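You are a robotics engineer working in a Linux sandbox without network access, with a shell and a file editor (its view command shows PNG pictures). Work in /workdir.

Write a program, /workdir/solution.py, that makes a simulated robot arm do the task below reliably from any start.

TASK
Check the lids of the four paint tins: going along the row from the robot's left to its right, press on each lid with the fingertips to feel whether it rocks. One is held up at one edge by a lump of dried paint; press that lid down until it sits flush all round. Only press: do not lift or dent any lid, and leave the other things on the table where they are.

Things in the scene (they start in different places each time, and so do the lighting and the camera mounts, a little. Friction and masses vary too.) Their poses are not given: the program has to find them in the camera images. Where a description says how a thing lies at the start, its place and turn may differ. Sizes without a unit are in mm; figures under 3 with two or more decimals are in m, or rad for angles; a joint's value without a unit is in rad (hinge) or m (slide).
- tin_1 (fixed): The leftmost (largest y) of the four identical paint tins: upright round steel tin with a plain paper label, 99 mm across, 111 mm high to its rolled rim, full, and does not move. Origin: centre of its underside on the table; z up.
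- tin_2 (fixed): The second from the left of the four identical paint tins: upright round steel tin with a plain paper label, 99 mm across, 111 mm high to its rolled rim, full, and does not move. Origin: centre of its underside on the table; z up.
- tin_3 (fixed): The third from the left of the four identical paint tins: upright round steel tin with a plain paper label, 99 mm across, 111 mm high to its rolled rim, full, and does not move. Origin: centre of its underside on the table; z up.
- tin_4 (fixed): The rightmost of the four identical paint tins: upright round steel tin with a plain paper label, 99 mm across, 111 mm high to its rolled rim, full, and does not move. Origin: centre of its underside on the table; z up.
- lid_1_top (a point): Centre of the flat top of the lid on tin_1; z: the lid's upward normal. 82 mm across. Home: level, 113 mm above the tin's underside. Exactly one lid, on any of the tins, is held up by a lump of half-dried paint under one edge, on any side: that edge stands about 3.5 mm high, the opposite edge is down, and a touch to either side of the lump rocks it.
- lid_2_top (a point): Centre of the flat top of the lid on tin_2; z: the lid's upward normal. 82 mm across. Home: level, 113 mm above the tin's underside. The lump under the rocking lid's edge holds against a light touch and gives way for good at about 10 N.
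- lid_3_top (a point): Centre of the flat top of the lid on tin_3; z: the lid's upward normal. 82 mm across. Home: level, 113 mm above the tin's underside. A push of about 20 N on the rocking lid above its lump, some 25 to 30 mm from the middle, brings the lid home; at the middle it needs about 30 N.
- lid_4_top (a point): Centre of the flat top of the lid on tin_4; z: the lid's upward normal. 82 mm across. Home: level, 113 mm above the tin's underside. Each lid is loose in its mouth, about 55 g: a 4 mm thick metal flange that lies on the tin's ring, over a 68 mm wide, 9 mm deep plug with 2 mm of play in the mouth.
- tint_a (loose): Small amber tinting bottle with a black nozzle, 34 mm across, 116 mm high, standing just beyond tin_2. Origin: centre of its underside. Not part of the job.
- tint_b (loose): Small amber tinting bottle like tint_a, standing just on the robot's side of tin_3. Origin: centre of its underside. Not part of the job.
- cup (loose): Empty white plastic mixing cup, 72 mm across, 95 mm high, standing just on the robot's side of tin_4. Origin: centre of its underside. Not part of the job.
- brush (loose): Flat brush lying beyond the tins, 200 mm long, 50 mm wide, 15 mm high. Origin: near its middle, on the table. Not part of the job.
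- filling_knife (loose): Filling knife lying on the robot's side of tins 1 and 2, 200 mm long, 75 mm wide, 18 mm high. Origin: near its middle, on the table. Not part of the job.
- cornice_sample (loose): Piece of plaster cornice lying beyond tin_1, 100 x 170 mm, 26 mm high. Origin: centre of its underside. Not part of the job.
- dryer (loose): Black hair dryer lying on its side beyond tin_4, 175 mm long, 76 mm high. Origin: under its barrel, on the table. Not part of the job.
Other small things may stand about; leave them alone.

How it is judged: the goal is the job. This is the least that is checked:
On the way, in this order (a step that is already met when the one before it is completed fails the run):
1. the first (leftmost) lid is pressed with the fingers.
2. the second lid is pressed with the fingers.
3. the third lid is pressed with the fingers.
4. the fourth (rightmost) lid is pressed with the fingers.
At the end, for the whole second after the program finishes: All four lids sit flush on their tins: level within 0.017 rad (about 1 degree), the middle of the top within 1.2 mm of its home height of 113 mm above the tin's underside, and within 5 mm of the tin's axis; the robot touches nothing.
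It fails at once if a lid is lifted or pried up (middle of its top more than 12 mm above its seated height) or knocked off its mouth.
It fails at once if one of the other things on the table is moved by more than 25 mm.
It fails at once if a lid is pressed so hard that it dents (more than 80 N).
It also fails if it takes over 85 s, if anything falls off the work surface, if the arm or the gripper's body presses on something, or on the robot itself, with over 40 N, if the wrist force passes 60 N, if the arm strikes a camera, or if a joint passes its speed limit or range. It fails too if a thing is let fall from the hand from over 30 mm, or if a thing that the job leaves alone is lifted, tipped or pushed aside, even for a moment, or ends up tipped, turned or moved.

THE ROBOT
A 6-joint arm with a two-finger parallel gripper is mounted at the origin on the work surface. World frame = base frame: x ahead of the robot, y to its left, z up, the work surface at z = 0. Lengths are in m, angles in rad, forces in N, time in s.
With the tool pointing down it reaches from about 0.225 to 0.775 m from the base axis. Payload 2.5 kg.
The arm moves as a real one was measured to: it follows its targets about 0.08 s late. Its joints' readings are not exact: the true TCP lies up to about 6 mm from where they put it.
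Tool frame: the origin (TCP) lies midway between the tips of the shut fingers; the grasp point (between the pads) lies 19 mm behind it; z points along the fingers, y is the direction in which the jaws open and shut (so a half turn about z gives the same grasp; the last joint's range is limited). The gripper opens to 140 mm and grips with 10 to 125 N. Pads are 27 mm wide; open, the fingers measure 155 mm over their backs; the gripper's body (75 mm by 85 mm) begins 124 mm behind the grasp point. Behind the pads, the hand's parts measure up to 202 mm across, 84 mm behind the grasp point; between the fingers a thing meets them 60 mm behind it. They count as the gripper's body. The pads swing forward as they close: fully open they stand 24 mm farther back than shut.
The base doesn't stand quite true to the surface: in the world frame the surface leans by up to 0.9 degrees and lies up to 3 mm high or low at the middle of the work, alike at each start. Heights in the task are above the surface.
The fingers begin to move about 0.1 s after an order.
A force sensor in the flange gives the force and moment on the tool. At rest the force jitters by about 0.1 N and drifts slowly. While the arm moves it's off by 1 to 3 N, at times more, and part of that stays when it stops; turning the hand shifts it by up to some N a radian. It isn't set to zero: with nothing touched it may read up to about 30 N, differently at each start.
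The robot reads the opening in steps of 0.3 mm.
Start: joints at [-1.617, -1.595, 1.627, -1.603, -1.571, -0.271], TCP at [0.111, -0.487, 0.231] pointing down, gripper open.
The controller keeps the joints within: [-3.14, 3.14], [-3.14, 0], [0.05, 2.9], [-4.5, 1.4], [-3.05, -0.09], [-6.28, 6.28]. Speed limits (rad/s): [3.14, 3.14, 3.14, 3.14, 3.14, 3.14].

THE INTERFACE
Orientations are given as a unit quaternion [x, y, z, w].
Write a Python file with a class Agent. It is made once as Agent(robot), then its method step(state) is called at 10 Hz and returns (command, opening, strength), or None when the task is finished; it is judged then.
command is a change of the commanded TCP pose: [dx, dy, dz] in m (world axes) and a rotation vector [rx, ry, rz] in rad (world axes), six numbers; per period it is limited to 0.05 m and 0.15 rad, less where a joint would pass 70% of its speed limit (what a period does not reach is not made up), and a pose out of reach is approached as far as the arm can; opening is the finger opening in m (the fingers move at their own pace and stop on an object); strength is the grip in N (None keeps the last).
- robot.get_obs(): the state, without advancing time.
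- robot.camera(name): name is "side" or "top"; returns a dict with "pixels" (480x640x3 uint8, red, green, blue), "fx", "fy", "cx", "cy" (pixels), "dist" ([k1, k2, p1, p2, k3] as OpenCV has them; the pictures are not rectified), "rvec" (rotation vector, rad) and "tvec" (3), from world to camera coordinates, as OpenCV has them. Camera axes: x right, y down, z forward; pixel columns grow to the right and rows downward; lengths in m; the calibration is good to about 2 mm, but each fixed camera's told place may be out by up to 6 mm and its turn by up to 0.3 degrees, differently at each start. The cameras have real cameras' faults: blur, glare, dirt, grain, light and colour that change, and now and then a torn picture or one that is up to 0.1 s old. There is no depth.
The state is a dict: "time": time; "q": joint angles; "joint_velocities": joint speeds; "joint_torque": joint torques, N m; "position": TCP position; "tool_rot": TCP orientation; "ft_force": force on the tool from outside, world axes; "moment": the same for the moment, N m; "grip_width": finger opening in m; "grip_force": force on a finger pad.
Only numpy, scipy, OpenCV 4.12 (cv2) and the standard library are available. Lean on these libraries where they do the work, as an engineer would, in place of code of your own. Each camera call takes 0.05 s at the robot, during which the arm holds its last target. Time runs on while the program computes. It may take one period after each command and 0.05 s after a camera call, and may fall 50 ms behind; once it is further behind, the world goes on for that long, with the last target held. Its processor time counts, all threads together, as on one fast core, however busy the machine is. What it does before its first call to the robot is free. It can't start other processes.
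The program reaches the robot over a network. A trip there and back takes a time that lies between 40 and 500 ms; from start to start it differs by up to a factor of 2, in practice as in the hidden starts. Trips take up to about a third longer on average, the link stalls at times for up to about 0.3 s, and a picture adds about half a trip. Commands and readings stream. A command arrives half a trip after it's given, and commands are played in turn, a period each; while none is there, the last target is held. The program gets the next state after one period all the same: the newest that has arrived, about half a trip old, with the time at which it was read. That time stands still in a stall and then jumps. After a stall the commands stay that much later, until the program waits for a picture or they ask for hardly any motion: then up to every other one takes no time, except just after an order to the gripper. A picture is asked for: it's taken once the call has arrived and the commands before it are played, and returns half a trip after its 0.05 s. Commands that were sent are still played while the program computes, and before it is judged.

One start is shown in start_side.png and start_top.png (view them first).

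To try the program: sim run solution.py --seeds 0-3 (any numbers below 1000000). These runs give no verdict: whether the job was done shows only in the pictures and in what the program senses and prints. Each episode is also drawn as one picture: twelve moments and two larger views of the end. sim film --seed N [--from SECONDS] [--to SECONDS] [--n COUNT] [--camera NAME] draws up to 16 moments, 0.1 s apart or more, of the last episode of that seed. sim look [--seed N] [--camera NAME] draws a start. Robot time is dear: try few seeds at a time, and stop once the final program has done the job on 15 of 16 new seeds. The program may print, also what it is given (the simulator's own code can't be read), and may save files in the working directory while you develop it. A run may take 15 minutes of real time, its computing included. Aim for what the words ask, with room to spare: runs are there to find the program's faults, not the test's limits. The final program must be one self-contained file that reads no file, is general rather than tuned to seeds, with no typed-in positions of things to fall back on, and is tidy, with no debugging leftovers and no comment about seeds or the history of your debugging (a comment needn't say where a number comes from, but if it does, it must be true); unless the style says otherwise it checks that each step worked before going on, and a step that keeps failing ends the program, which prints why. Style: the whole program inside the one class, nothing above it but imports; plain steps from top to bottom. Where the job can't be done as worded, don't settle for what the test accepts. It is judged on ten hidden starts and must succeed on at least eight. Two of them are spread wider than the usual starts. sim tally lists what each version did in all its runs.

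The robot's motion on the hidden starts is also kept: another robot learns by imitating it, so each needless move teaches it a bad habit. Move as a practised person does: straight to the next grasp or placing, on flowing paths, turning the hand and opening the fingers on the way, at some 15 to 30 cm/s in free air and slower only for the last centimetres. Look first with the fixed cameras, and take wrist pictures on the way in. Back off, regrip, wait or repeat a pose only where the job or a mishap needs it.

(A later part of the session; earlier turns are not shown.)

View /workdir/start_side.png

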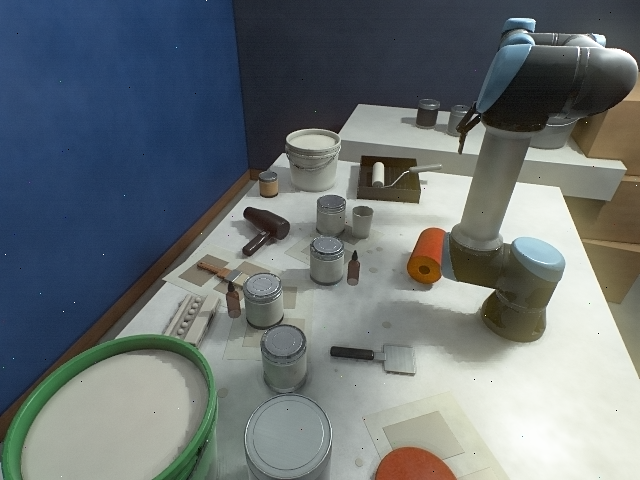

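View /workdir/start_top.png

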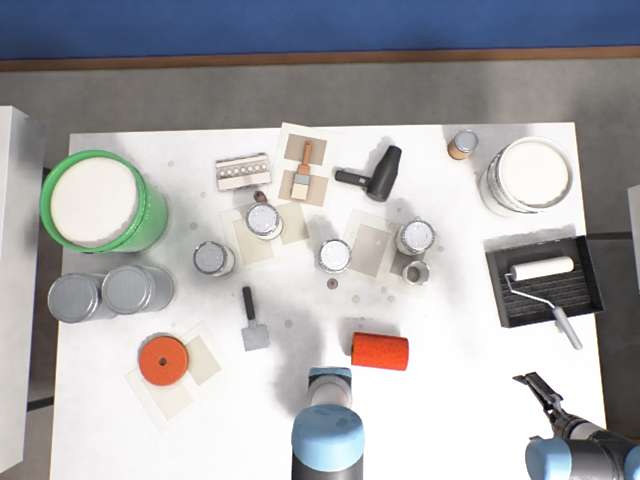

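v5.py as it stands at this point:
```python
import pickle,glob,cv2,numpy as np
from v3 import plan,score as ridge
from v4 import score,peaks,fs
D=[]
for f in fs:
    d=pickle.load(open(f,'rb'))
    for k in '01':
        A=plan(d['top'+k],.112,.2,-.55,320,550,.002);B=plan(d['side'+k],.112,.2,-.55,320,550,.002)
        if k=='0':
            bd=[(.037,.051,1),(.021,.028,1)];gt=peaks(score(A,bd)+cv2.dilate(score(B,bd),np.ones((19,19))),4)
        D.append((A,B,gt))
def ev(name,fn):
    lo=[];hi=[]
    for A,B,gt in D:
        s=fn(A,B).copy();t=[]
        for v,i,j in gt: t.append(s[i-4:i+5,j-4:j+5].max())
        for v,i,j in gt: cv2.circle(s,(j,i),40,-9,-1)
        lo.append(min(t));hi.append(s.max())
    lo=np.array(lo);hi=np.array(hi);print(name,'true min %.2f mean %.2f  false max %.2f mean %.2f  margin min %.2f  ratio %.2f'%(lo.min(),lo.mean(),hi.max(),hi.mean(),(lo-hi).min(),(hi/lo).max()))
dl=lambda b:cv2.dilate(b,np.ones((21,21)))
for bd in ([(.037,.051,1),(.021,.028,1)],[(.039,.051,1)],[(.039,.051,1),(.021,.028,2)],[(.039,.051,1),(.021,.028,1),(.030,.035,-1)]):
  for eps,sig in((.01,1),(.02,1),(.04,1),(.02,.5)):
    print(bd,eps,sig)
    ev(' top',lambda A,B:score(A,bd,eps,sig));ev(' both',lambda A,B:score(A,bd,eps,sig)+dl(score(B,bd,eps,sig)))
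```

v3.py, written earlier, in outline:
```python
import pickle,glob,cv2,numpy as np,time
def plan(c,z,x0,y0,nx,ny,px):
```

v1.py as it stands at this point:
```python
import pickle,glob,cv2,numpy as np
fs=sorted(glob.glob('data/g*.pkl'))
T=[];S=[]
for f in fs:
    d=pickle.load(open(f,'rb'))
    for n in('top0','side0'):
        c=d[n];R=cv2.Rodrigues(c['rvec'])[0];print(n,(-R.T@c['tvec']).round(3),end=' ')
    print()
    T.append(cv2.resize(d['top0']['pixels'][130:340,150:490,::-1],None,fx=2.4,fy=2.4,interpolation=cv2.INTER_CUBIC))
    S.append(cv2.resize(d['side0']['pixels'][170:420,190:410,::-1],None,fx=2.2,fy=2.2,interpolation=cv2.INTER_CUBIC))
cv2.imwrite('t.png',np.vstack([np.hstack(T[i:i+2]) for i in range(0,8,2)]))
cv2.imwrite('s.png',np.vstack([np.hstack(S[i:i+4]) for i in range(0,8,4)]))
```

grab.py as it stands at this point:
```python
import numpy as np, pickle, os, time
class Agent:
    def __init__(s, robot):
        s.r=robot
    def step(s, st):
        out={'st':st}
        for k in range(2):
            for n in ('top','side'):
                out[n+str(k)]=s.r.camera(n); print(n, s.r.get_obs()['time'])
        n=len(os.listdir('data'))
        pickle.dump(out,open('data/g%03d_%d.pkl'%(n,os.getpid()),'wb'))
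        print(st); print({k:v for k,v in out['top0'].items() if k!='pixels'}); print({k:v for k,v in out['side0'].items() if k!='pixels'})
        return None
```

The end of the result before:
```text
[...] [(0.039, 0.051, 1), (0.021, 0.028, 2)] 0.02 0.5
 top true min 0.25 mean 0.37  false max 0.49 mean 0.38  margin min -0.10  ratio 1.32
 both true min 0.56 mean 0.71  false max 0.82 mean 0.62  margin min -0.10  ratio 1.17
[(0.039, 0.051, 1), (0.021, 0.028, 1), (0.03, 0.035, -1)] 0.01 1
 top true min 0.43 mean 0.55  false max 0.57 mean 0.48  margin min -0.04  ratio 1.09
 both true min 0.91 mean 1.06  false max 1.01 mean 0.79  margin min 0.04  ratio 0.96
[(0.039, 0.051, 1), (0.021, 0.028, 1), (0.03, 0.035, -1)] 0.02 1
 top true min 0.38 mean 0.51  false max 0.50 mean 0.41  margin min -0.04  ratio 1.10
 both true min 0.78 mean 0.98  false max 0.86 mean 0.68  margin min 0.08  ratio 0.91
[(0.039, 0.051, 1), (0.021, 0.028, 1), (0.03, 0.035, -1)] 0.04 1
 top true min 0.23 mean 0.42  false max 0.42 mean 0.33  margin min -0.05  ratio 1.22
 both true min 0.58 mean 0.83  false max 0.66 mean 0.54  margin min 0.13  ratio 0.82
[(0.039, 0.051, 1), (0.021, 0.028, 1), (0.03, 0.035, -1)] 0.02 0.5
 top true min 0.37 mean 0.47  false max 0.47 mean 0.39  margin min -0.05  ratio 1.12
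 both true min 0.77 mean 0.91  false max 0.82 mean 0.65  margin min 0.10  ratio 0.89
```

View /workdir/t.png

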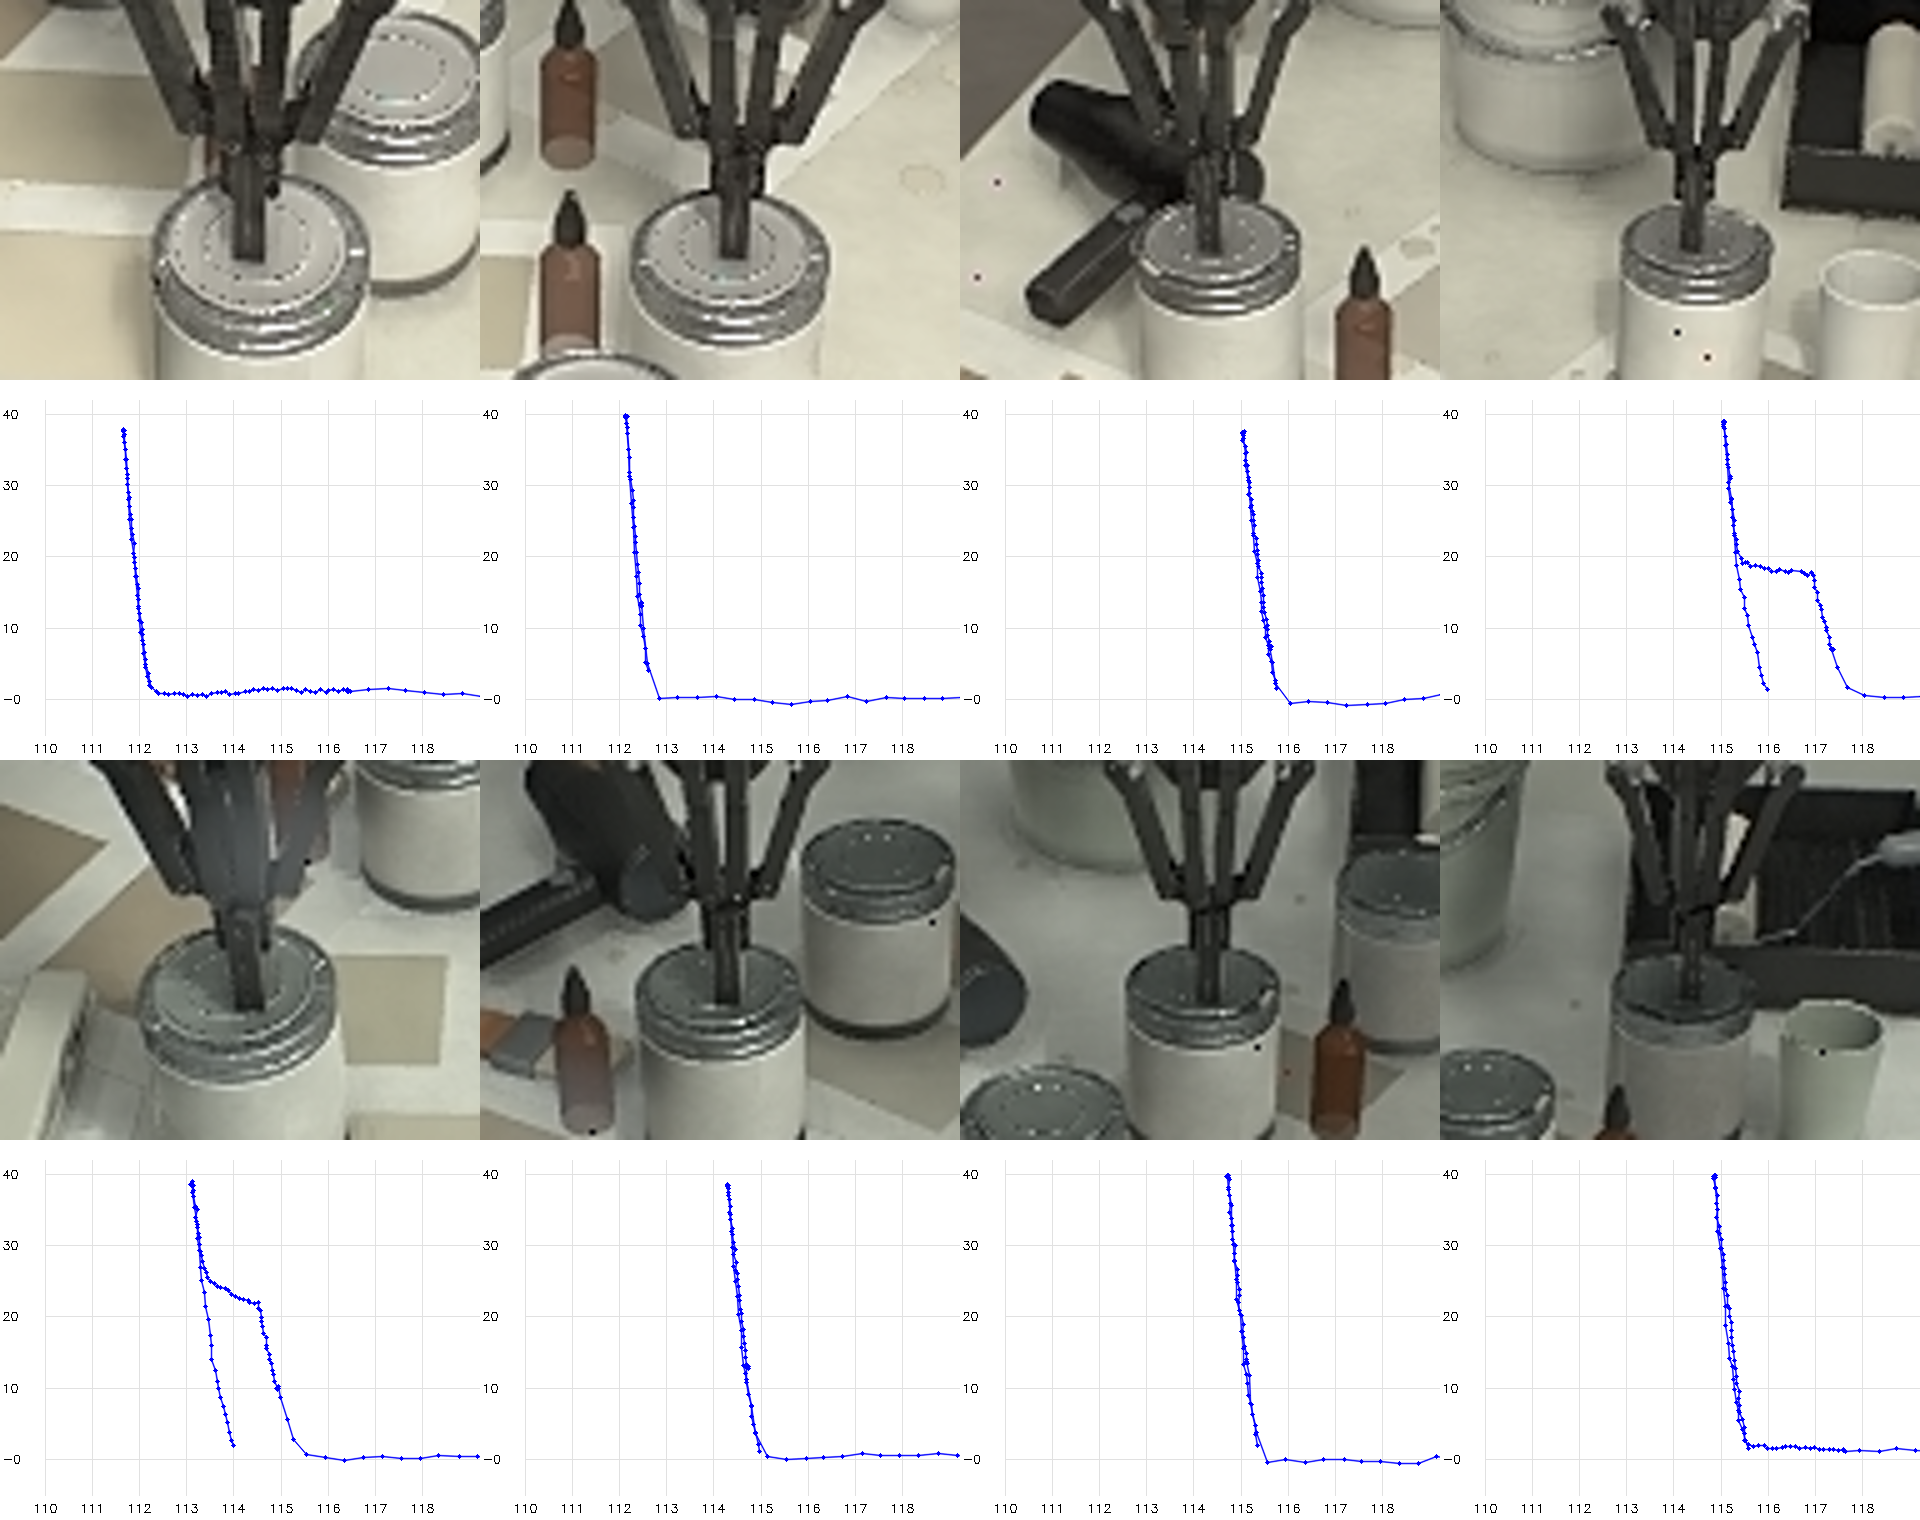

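```bash
cd /workdir; sed -i '/^for bd in/,$d' v5.py; cat > v6.py <<'E'
from v5 import *
rim=[(.039,.051,1)]
def disc(g,a,b):
    v,u=np.mgrid[-32:33,-32:33]*.002;r=np.hypot(u,v);k=((r>=a)&(r<=b))*1.;return cv2.filter2D(g,-1,k/k.sum())
e=.025
ev('base',lambda A,B:score(A,rim,e)+dl(score(B,rim,e)))
for w in (.3,.6,1):
  ev('ridge %g'%w,lambda A,B:score(A,rim,e)+dl(score(B,rim,e))+w*cv2.GaussianBlur(ridge(A,.002),(0,0),1))
for w in (.5,1,2):
  ev('dark side %g'%w,lambda A,B:score(A,rim,e)+dl(score(B,rim,e)+w*np.clip(disc(B,.055,.064)-disc(B,.0,.048),-.2,.2)))
for w in (1,2,4):
  def f(A,B):
    sd=np.sqrt(np.maximum(disc(A*A,0,.03)-disc(A,0,.03)**2,0))
    return score(A,rim,e)+dl(score(B,rim,e))-w*sd
  ev('flat %g'%w,f)
for w in (1,2):
  def f(A,B):
    sd=np.sqrt(np.maximum(disc(A*A,0,.03)-disc(A,0,.03)**2,0))
    return score(A,rim,e)+dl(score(B,rim,e)+np.clip(disc(B,.055,.064)-disc(B,.0,.048),-.2,.2))-w*sd
  ev('flat+dark %g'%w,f)
E
python3 v6.py
```

```text
base true min 0.77 mean 1.02  false max 0.80 mean 0.62  margin min 0.19  ratio 0.79
ridge 0.3 true min 0.75 mean 1.11  false max 0.76 mean 0.57  margin min 0.28  ratio 0.71
ridge 0.6 true min 0.74 mean 1.19  false max 0.83 mean 0.57  margin min 0.25  ratio 0.70
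ridge 1 true min 0.72 mean 1.31  false max 0.99 mean 0.62  margin min 0.21  ratio 0.74
dark side 0.5 true min 0.87 mean 1.05  false max 0.82 mean 0.67  margin min 0.11  ratio 0.87
dark side 1 true min 0.81 mean 1.06  false max 0.92 mean 0.75  margin min -0.07  ratio 1.08
dark side 2 true min 0.62 mean 1.10  false max 1.12 mean 0.94  margin min -0.38  ratio 1.56
flat 1 true min 0.77 mean 0.97  false max 0.78 mean 0.56  margin min 0.20  ratio 0.79
flat 2 true min 0.75 mean 0.92  false max 0.76 mean 0.53  margin min 0.19  ratio 0.80
flat 4 true min 0.55 mean 0.81  false max 0.73 mean 0.48  margin min 0.12  ratio 0.83
flat+dark 1 true min 0.76 mean 1.01  false max 0.80 mean 0.68  margin min -0.03  ratio 1.03
flat+dark 2 true min 0.69 mean 0.96  false max 0.76 mean 0.65  margin min -0.02  ratio 1.03
```

```bash
cd /workdir; cat > v6.py <<'E'
from v5 import *
rim=[(.039,.051,1)];e=.025
C={}
for n,f in enumerate(fs):
    d=pickle.load(open(f,'rb'))
    for k in (0,1): C[id(D[2*n+k][0])]=[plan(d[c+str(k)],z,.2,-.55,320,550,.002) for c,z in(('side',.003),('top',.003),('side',.097))]
ev('foot',lambda A,B:score(A,rim,e)+dl(score(B,rim,e)+score(C[id(A)][0],[(.044,.052,1)],e)))
ev('foot2',lambda A,B:score(A,rim,e)+.5*score(C[id(A)][1],[(.044,.052,1)],e)+dl(score(B,rim,e)+score(C[id(A)][0],[(.044,.052,1)],e)))
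ev('foot+ridge',lambda A,B:score(A,rim,e)+.3*cv2.GaussianBlur(ridge(A,.002),(0,0),1)+dl(score(B,rim,e)+score(C[id(A)][0],[(.044,.052,1)],e)))
for A,B,gt in D[::2]:
    a=score(A,rim,e);s=a+dl(score(B,rim,e))
    print(*['%.2f(%d,%d)'%(v,200+2*i,2*j-550) for v,i,j in peaks(s,6)[3:]], 'tin4',[(200+2*i,2*j-550) for v,i,j in sorted(gt,key=lambda p:p[2])[:1]])
E
python3 v6.py
```

```text
foot true min 0.94 mean 1.23  false max 1.00 mean 0.82  margin min 0.11  ratio 0.89
foot2 true min 1.08 mean 1.40  false max 1.15 mean 0.89  margin min 0.13  ratio 0.88
foot+ridge true min 1.05 mean 1.33  false max 0.90 mean 0.76  margin min 0.28  ratio 0.74
1.07(618,-312) 0.80(488,12) 0.60(534,194) tin4 [(620, -310)]
1.16(478,258) 0.63(498,-118) 0.59(628,100) tin4 [(530, -258)]
1.03(524,-374) 0.56(406,-436) 0.56(452,184) tin4 [(524, -372)]
1.04(442,-344) 0.71(826,-404) 0.61(584,102) tin4 [(442, -346)]
0.92(594,-350) 0.49(332,-536) 0.47(218,-186) tin4 [(594, -350)]
1.05(580,-358) 0.57(258,10) 0.51(824,-414) tin4 [(580, -354)]
1.16(562,-308) 0.69(486,222) 0.65(446,-296) tin4 [(564, -308)]
1.08(466,52) 0.56(826,-404) 0.51(506,336) tin4 [(614, -364)]
0.95(532,320) 0.56(476,414) 0.49(700,222) tin4 [(496, -330)]
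0.84(654,60) 0.50(222,-28) 0.47(224,-190) tin4 [(562, -358)]
0.95(578,-382) 0.65(446,-376) 0.58(634,-306) tin4 [(580, -386)]
1.11(484,-24) 0.51(376,220) 0.47(708,34) tin4 [(520, -222)]
0.91(540,-348) 0.65(496,-32) 0.54(836,-422) tin4 [(538, -348)]
1.02(496,-96) 0.79(476,2) 0.67(528,444) tin4 [(604, -362)]
0.93(566,-150) 0.57(526,204) 0.56(818,-396) tin4 [(566, -150)]
1.07(460,-340) 0.58(374,-334) 0.56(546,116) tin4 [(464, -340)]
1.07(584,-336) 0.57(534,176) 0.55(226,-192) tin4 [(584, -336)]
1.08(352,-266) 0.62(828,-408) 0.60(434,222) tin4 [(352, -264)]
0.94(542,-348) 0.55(554,436) 0.50(230,-16) tin4 [(542, -344)]
1.07(546,-194) 0.65(520,92) 0.54(236,-184) tin4 [(628, -344)]
1.11(548,54) 0.64(560,296) 0.48(468,-82) tin4 [(482, -184)]
0.89(604,-390) 0.70(576,132) 0.56(734,34) tin4 [(606, -390)]
1.03(578,60) 0.72(694,190) 0.59(490,-122) tin4 [(514, -246)]
1.02(536,-210) 0.57(504,86) 0.53(560,-550) tin4 [(490, -382)]
```

```bash
cd /workdir; cat > solution.py <<'E'
import cv2
import numpy as np


class Agent:
    """Presses the four lids from left to right and seats the one that gives.

    A seated lid feels solid. The one on the lump tips down under the fingertips
    by a millimetre or two, and is pressed until it feels as solid as the others.
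    """

    PERIOD = 0.1
    LID_HEIGHT = 0.113

    # The pictures are resampled on a grid at lid height: rows along x, columns along y.
    GRID_ORIGIN = np.array([0.15, -0.62])
    GRID_SHAPE = (350, 620)
    CELL = 0.002
    RIM = (0.039, 0.051)         # radii between which the top of a tin shows round edges
    BEAD = (0.021, 0.028)        # the same for the ring on its lid
    CAMERA_SLACK = 10            # cells by which the two cameras may disagree

    TRAVEL_SPEED = 0.28
    ACCELERATION = 0.5
    PRESS_SPEED = 0.006
    TOUCH_FORCE = 6.0            # clear of the sensor's error in motion
    MEET_FORCE = 25.0            # the most that builds up before a touch is reported
    PRESS_FORCE = 36.0
    LID_STIFFNESS = 55e3         # N/m, fingertips on a seated lid
    ARM_STIFFNESS = 7e3          # N/m at 1 m of reach; it goes as 1 / reach
    LEAST_GIVE = 0.0006          # a lid that sinks further than this was not seated

    def __init__(self, robot):
        self.robot = robot
        self.state = None
        self.target = None       # commanded TCP position
        self.tare = None         # vertical force reading with nothing touched
        self.lid_z = None        # height at which the last lid was felt
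        self.steps = self.do_job()

    def step(self, state):
        self.state = state
        if self.target is None:
            self.target = np.array(state["position"], float)
            self.tare = state["ft_force"][2]
        target = next(self.steps, None)
        if target is None:
            return None
        move, self.target = target - self.target, target
        return np.r_[move, 0.0, 0.0, 0.0], 0.0, 125.0

    # ------------------------------------------------------------------ the job

    def do_job(self):
        """Yields one TCP target per period. The hand stays shut and points down."""
        try:
            tins = self.find_tins()

            found = False
            for number, tin in enumerate(tins, 1):
                gave, solid = yield from self.press(tin, f"lid {number}")
                if not solid:
                    yield from self.press_all_round(tin, f"lid {number}")
                found = found or gave or not solid

            # If none gave at its middle, feel nearer the edges, working back along the row.
            for number in (4, 3, 2, 1):
                if not found:
                    found = yield from self.press_all_round(tins[number - 1], f"lid {number}")
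            if not found:
                raise RuntimeError("no lid was felt to rock; all four feel solid all round")
            print("Done: the rocking lid is pressed home and all four lids feel solid.")
        except RuntimeError as reason:
            print(f"Stopped: {reason}.")
        yield from self.withdraw()

    # ------------------------------------------------------------------ looking

    def find_tins(self):
        """Returns the (x, y) of the four lids, from left to right."""
        rows, columns = np.indices(self.GRID_SHAPE)
        reach = np.hypot(self.GRID_ORIGIN[0] + rows * self.CELL,
                         self.GRID_ORIGIN[1] + columns * self.CELL)
        slack = np.ones((2 * self.CAMERA_SLACK + 1,) * 2, np.uint8)
        top_sum = side_sum = 0.0
        for looks in range(1, 5):
            top_camera, side_camera = self.robot.camera("top"), self.robot.camera("side")
            top_sum = top_sum + self.edge_field(top_camera)
            side_sum = side_sum + self.edge_field(side_camera)
            top, side = top_sum / looks, side_sum / looks

            # A tin is a rim of the right size in both views; four must stand out.
            score = self.roundness(top, [self.RIM])
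            score += cv2.dilate(self.roundness(side, [self.RIM]), slack)
            score[(reach < 0.22) | (reach > 0.8)] = 0.0
            cells, scores = [], []
            for _ in range(5):
                _, best, _, (column, row) = cv2.minMaxLoc(score)
                cv2.circle(score, (column, row), round(0.09 / self.CELL), 0.0, -1)
                cells.append(np.array([row, column]))
                scores.append(best)
            if scores[3] > 0.6 and scores[3] - scores[4] > 0.12 / looks:
                views = [(top_camera, top), (side_camera, side)]
                tins = [self.lid_centre(cell, views) for cell in cells[:4]]
                return sorted(tins, key=lambda tin: -tin[1])
        raise RuntimeError("the four tins could not be made out in the pictures")

    def edge_field(self, camera):
        """Edges at lid height as complex numbers: twice their angle, strength up to 1."""
        matrix = np.array([[camera["fx"], 0, camera["cx"]],
                           [0, camera["fy"], camera["cy"]], [0, 0, 1]])
        turn = cv2.Rodrigues(np.asarray(camera["rvec"], float))[0]
        corner = turn @ np.r_[self.GRID_ORIGIN, self.LID_HEIGHT] + camera["tvec"]
        cell_to_ray = np.column_stack([turn[:, 1] * self.CELL, turn[:, 0] * self.CELL, corner])
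        maps = cv2.initUndistortRectifyMap(
            matrix, np.asarray(camera["dist"], float), np.linalg.inv(cell_to_ray),
            np.eye(3), self.GRID_SHAPE[::-1], cv2.CV_32FC1)
        grey = cv2.cvtColor(camera["pixels"], cv2.COLOR_RGB2GRAY).astype(np.float32)
        plan = cv2.remap(np.log(grey + 10), *maps, cv2.INTER_CUBIC,
                         borderMode=cv2.BORDER_REPLICATE)
        plan = cv2.GaussianBlur(plan, (0, 0), 1.0)
        slope = (cv2.Sobel(plan, -1, 1, 0) + 1j * cv2.Sobel(plan, -1, 0, 1)) / 8
        return slope ** 2 / (np.abs(slope) ** 2 + 0.02 ** 2)

    def roundness(self, edges, bands):
        """For each cell, how well the edges within the bands of radii circle it (up to 1)."""
        half = round(self.RIM[1] / self.CELL)
        down, across = np.mgrid[-half:half + 1, -half:half + 1] * self.CELL
        radius = np.hypot(down, across)
        weight = sum((radius >= inner) & (radius <= outer) for inner, outer in bands)
        kernel = weight / weight.sum() * np.exp(2j * np.arctan2(down, across))
        return (cv2.filter2D(edges.real.astype(np.float32), -1, kernel.real)
                + cv2.filter2D(edges.imag.astype(np.float32), -1, kernel.imag))

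    def lid_centre(self, cell, views):
        """The point at lid height that lies nearest to both cameras' rays to this lid."""
        margin = round(self.RIM[1] / self.CELL)
        low = np.maximum(cell - self.CAMERA_SLACK - margin, 0)
        high = cell + self.CAMERA_SLACK + margin + 1
        weights, weighted = np.zeros((2, 2)), np.zeros(2)
        for camera, edges in views:
            score = self.roundness(edges[low[0]:high[0], low[1]:high[1]], [self.RIM, self.BEAD])
            column, row = cv2.minMaxLoc(score[margin:-margin, margin:-margin])[3]
            seen = self.GRID_ORIGIN + (low + margin + [row, column]) * self.CELL
            turn = cv2.Rodrigues(np.asarray(camera["rvec"], float))[0]
            ray = np.r_[seen, self.LID_HEIGHT] + turn.T @ camera["tvec"]
            weight = np.eye(2) - np.outer(ray[:2], ray[:2]) / (ray @ ray)
            weights += weight
            weighted += weight @ seen
        return np.linalg.solve(weights, weighted)

    # ------------------------------------------------------------------ feeling

    def press(self, spot, name):
        """Presses a lid at a spot. Returns whether it gave, and whether it ended solid."""
        hover = self.LID_HEIGHT + 0.011 if self.lid_z is None else self.lid_z + 0.006
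        yield from self.fly_to(np.r_[spot, hover])

        # The arm is a spring: the force follows from how far the target is below the
        # fingertips. Setting that depth from the newest reading bounds the force,
        # however late the reading is.
        stiffness = self.ARM_STIFFNESS / np.linalg.norm(spot)
        felt = []                # (force, height of the lid less its elastic give) in contact
        still, last_time = 0, None
        for _ in range(round(10.0 / self.PERIOD)):
            position = self.state["position"]
            fresh, last_time = self.state["time"] != last_time, self.state["time"]
            if position[2] > hover + 0.003:
                self.tare = self.state["ft_force"][2]
            force = self.state["ft_force"][2] - self.tare
            touching = force > self.TOUCH_FORCE and np.linalg.norm(position[:2] - spot) < 0.008

            if touching:
                surface, wanted = position[2] + force / self.LID_STIFFNESS, self.PRESS_FORCE
                felt.append((force, surface))
            else:
                surface, wanted = min(position[2], hover), self.MEET_FORCE
                felt = []
            if surface < self.LID_HEIGHT - 0.014:
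                raise RuntimeError(f"{name} was not felt where it was seen")
            depth = surface - wanted / self.LID_STIFFNESS - wanted / stiffness
            limit = self.PRESS_SPEED * self.PERIOD
            change = np.clip(depth - self.target[2], -limit, limit)

            still = still + fresh if touching and abs(change) < 0.0001 else 0
            if still >= 3 and force > self.PRESS_FORCE - 3.0:
                break
            if still >= 6:       # the arm is softer here than reckoned
                stiffness, still = stiffness * max(force / self.PRESS_FORCE, 0.85), 0
            yield self.target + [0.0, 0.0, change]
        else:
            raise RuntimeError(f"the press on {name} did not settle")

        # Solid means that the last part of the force was taken without sinking.
        forces, heights = np.array(felt).T
        lighter = heights[forces < force - 5.0]
        give = heights[0] - surface
        gave = give > self.LEAST_GIVE
        solid = lighter.size == 0 or lighter[-1] - surface < 0.0003
        self.lid_z = surface
        print(f"{name}: {'rocked down' if gave else 'did not rock,'} {give * 1000:.1f} mm, "
              f"{'solid' if solid else 'still giving'} at {force:.0f} N")
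        return gave, solid

    def press_all_round(self, tin, name):
        """Presses near the edge until three sides in a row are solid. Returns whether any gave."""
        moved, in_a_row = False, 0
        for angle in np.arange(6) * 2 * np.pi / 3:
            spot = tin + 0.02 * np.array([np.cos(angle), np.sin(angle)])
            gave, solid = yield from self.press(spot, f"the edge of {name}")
            moved = moved or gave or not solid
            in_a_row = in_a_row + 1 if solid else 0
            if in_a_row == 3:
                return moved
        raise RuntimeError(f"{name} would not sit flush")

    # ------------------------------------------------------------------ moving

    def fly_to(self, goal):
        """One arc that ends going straight down at the goal."""
        start = self.target
        distance = np.linalg.norm(goal - start)
        if self.lid_z is None:   # from the start pose, swing round the base, well up
            tangent = np.array([-start[1], start[0], 0.0]) / np.hypot(*start[:2])
            first, second = start + tangent * distance / 3, goal + [0.0, 0.0, 0.11]
        else:                    # from a lid, hop clear of the bottles
            rise = np.array([0.0, 0.0, min(0.055, 0.7 * distance)])
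            first, second = start + rise, goal + rise
        u = np.linspace(0.0, 1.0, 200)[:, None]
        yield from self.follow((1 - u) ** 3 * start + 3 * u * (1 - u) ** 2 * first
                               + 3 * u ** 2 * (1 - u) * second + u ** 3 * goal)

    def withdraw(self):
        """Lifts the fingertips clear of the lids."""
        clear = self.LID_HEIGHT + 0.06
        if self.target[2] < clear:
            yield from self.follow(np.linspace(self.target, np.r_[self.target[:2], clear], 200))

    def follow(self, path):
        """Runs along a dense path, speeding up at its start and slowing down to its end."""
        pieces = np.linalg.norm(np.diff(path, axis=0), axis=1)
        middles = np.cumsum(pieces) - pieces / 2
        to_an_end = np.minimum(middles, pieces.sum() - middles)
        speeds = np.minimum(self.TRAVEL_SPEED, np.sqrt(2 * self.ACCELERATION * to_an_end))
        times = np.r_[0.0, np.cumsum(pieces / speeds)]
        for time in np.linspace(0.0, times[-1], int(np.ceil(times[-1] / self.PERIOD)) + 1)[1:]:
            yield np.array([np.interp(time, times, axis) for axis in path.T])
E
cat > v7.py <<'E'
import pickle,glob,cv2,numpy as np,time
from solution import Agent
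from v3 import plan
class R:
    def __init__(s,d): s.d=d;s.n=0
    def camera(s,n): s.n+=1;return s.d[n+str((s.n-1)//2%2)]
T=[]
for f in sorted(glob.glob('data/g*.pkl')):
    d=pickle.load(open(f,'rb'));r=R(d);t=time.process_time();P=Agent(r).find_tins();print(r.n,'%.3f'%(time.process_time()-t),(np.array(P)*1e3).round().astype(int).tolist())
    o=[]
    for x,y in P:
        a=plan(d['top0'],.113,x-.07,y-.07,141,141,.001);a=cv2.cvtColor(cv2.normalize(a,None,0,255,cv2.NORM_MINMAX).astype('u1'),8);cv2.circle(a,(70,70),49,(0,0,255));cv2.circle(a,(70,70),2,(0,0,255));o.append(a)
    T.append(np.hstack(o))
cv2.imwrite('t.png',np.vstack([np.hstack(T[i:i+3]) for i in range(0,len(T)-2,3)]))
E
python3 v7.py
cat > mkdev.sh <<'E'
# dev copy: solution + logging (+ extra subclass code given as $1)
{ sed 's/^class Agent:/class Sol:/' solution.py; cat <<'F'

import pickle
class Agent(Sol):
    def __init__(s,r):
        s.log=[];s.tag='';s.n=0;Sol.__init__(s,r)
    def press(s,spot,name):
        s.n+=1;s.tag=(s.n,name,tuple(spot));return (yield from Sol.press(s,spot,name))
    def step(s,st):
        o=Sol.step(s,st);s.log.append(dict(st,cmd=s.target.copy(),tag=s.tag,tare=s.tare))
        if o is None:
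            p=s.log[5]['tag'][2];n='logs/d_%d_%d.pkl'%(p[0]*1e3,p[1]*1e3);pickle.dump(s.log,open(n,'wb'));print(n)
        return o
F
[ -n "$1" ] && cat $1; } > dev.py
E
sh mkdev.sh; sim run dev.py --seeds 2-5
```

View /workdir/t.png

```text
2 0.137 [[651, 267], [561, 92], [510, -107], [621, -312]]
2 0.068 [[472, 260], [443, 123], [672, -31], [526, -257]]
2 0.068 [[600, 162], [492, 60], [588, -210], [524, -368]]
2 0.070 [[622, 215], [602, -24], [545, -181], [444, -345]]
2 0.073 [[642, 264], [453, 10], [587, -180], [595, -347]]
2 0.073 [[650, 168], [471, 119], [496, -128], [583, -352]]
2 0.072 [[589, 258], [494, 95], [399, -186], [564, -306]]
2 0.073 [[559, 263], [465, 54], [513, -68], [613, -362]]
2 0.073 [[529, 326], [511, 161], [619, -181], [496, -327]]
2 0.070 [[530, 153], [661, 62], [543, -210], [564, -351]]
2 0.071 [[504, 205], [588, 18], [631, -173], [573, -384]]
2 0.074 [[554, 260], [410, 95], [484, -20], [518, -217]]
2 0.071 [[605, 258], [500, 48], [544, -183], [534, -352]]
2 0.069 [[554, 359], [480, 155], [494, -91], [606, -358]]
2 0.070 [[511, 390], [545, 118], [628, -2], [565, -147]]
2 0.069 [[600, 245], [564, 21], [598, -188], [462, -342]]
2 0.069 [[592, 283], [560, 83], [644, -58], [588, -335]]
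2 0.069 [[586, 303], [440, 134], [511, -37], [356, -267]]
2 0.067 [[500, 361], [442, 191], [596, 9], [538, -345]]
2 0.068 [[421, 402], [523, 12], [544, -193], [629, -344]]
2 0.069 [[504, 242], [547, 59], [590, -86], [485, -185]]
2 0.068 [[653, 163], [463, 113], [609, 21], [597, -388]]
2 0.066 [[600, 291], [578, 62], [635, -122], [516, -247]]
2 0.065 [[626, 173], [523, -16], [540, -207], [488, -380]]
seed 2: ran (18.35 s)
  peaks (forces smoothed over 0.04 s; joint_speed as a share of its limit): {'wrist_N': 39.91, 'joint_speed': 0.2}
  printed:
    lid 1: did not rock, -0.1 mm, solid at 35 N
    lid 2: did not rock, -0.1 mm, solid at 38 N
    lid 3: rocked down 2.2 mm, solid at 35 N
    lid 4: did not rock, 0.0 mm, solid at 35 N
    Done: the rocking lid is pressed home and all four lids feel solid.
    logs/d_599_162.pkl
seed 3: ran (18.56 s)
  peaks (forces smoothed over 0.04 s; joint_speed as a share of its limit): {'wrist_N': 38.47, 'joint_speed': 0.2}
  printed:
    lid 1: did not rock, 0.0 mm, solid at 34 N
    lid 2: did not rock, -0.1 mm, solid at 39 N
    lid 3: rocked down 1.6 mm, solid at 38 N
    lid 4: did not rock, 0.1 mm, solid at 34 N
    Done: the rocking lid is pressed home and all four lids feel solid.
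    logs/d_650_266.pkl
seed 4: ran (19.37 s)
  peaks (forces smoothed over 0.04 s; joint_speed as a share of its limit): {'wrist_N': 38.7, 'joint_speed': 0.23}
  printed:
    lid 1: did not rock, -0.0 mm, solid at 35 N
    lid 2: did not rock, -0.1 mm, solid at 36 N
    lid 3: did not rock, -0.1 mm, solid at 37 N
    lid 4: rocked down 1.7 mm, solid at 34 N
    Done: the rocking lid is pressed home and all four lids feel solid.
    logs/d_649_168.pkl
seed 5: ran (19.07 s)
  peaks (forces smoothed over 0.04 s; joint_speed as a share of its limit): {'wrist_N': 38.39, 'joint_speed': 0.2}
  printed:
    lid 1: did not rock, -0.0 mm, solid at 34 N
    lid 2: rocked down 2.0 mm, solid at 37 N
    lid 3: did not rock, -0.1 mm, solid at 34 N
    lid 4: did not rock, 0.1 mm, solid at 33 N
    Done: the rocking lid is pressed home and all four lids feel solid.
    logs/d_559_262.pkl
seed 2 drawn, picture: /workdir/pics/film_30_2.png
seed 3 drawn, picture: /workdir/pics/film_30_3.png
seed 4 drawn, picture: /workdir/pics/film_30_4.png
seed 5 drawn, picture: /workdir/pics/film_30_5.png
4 run
```

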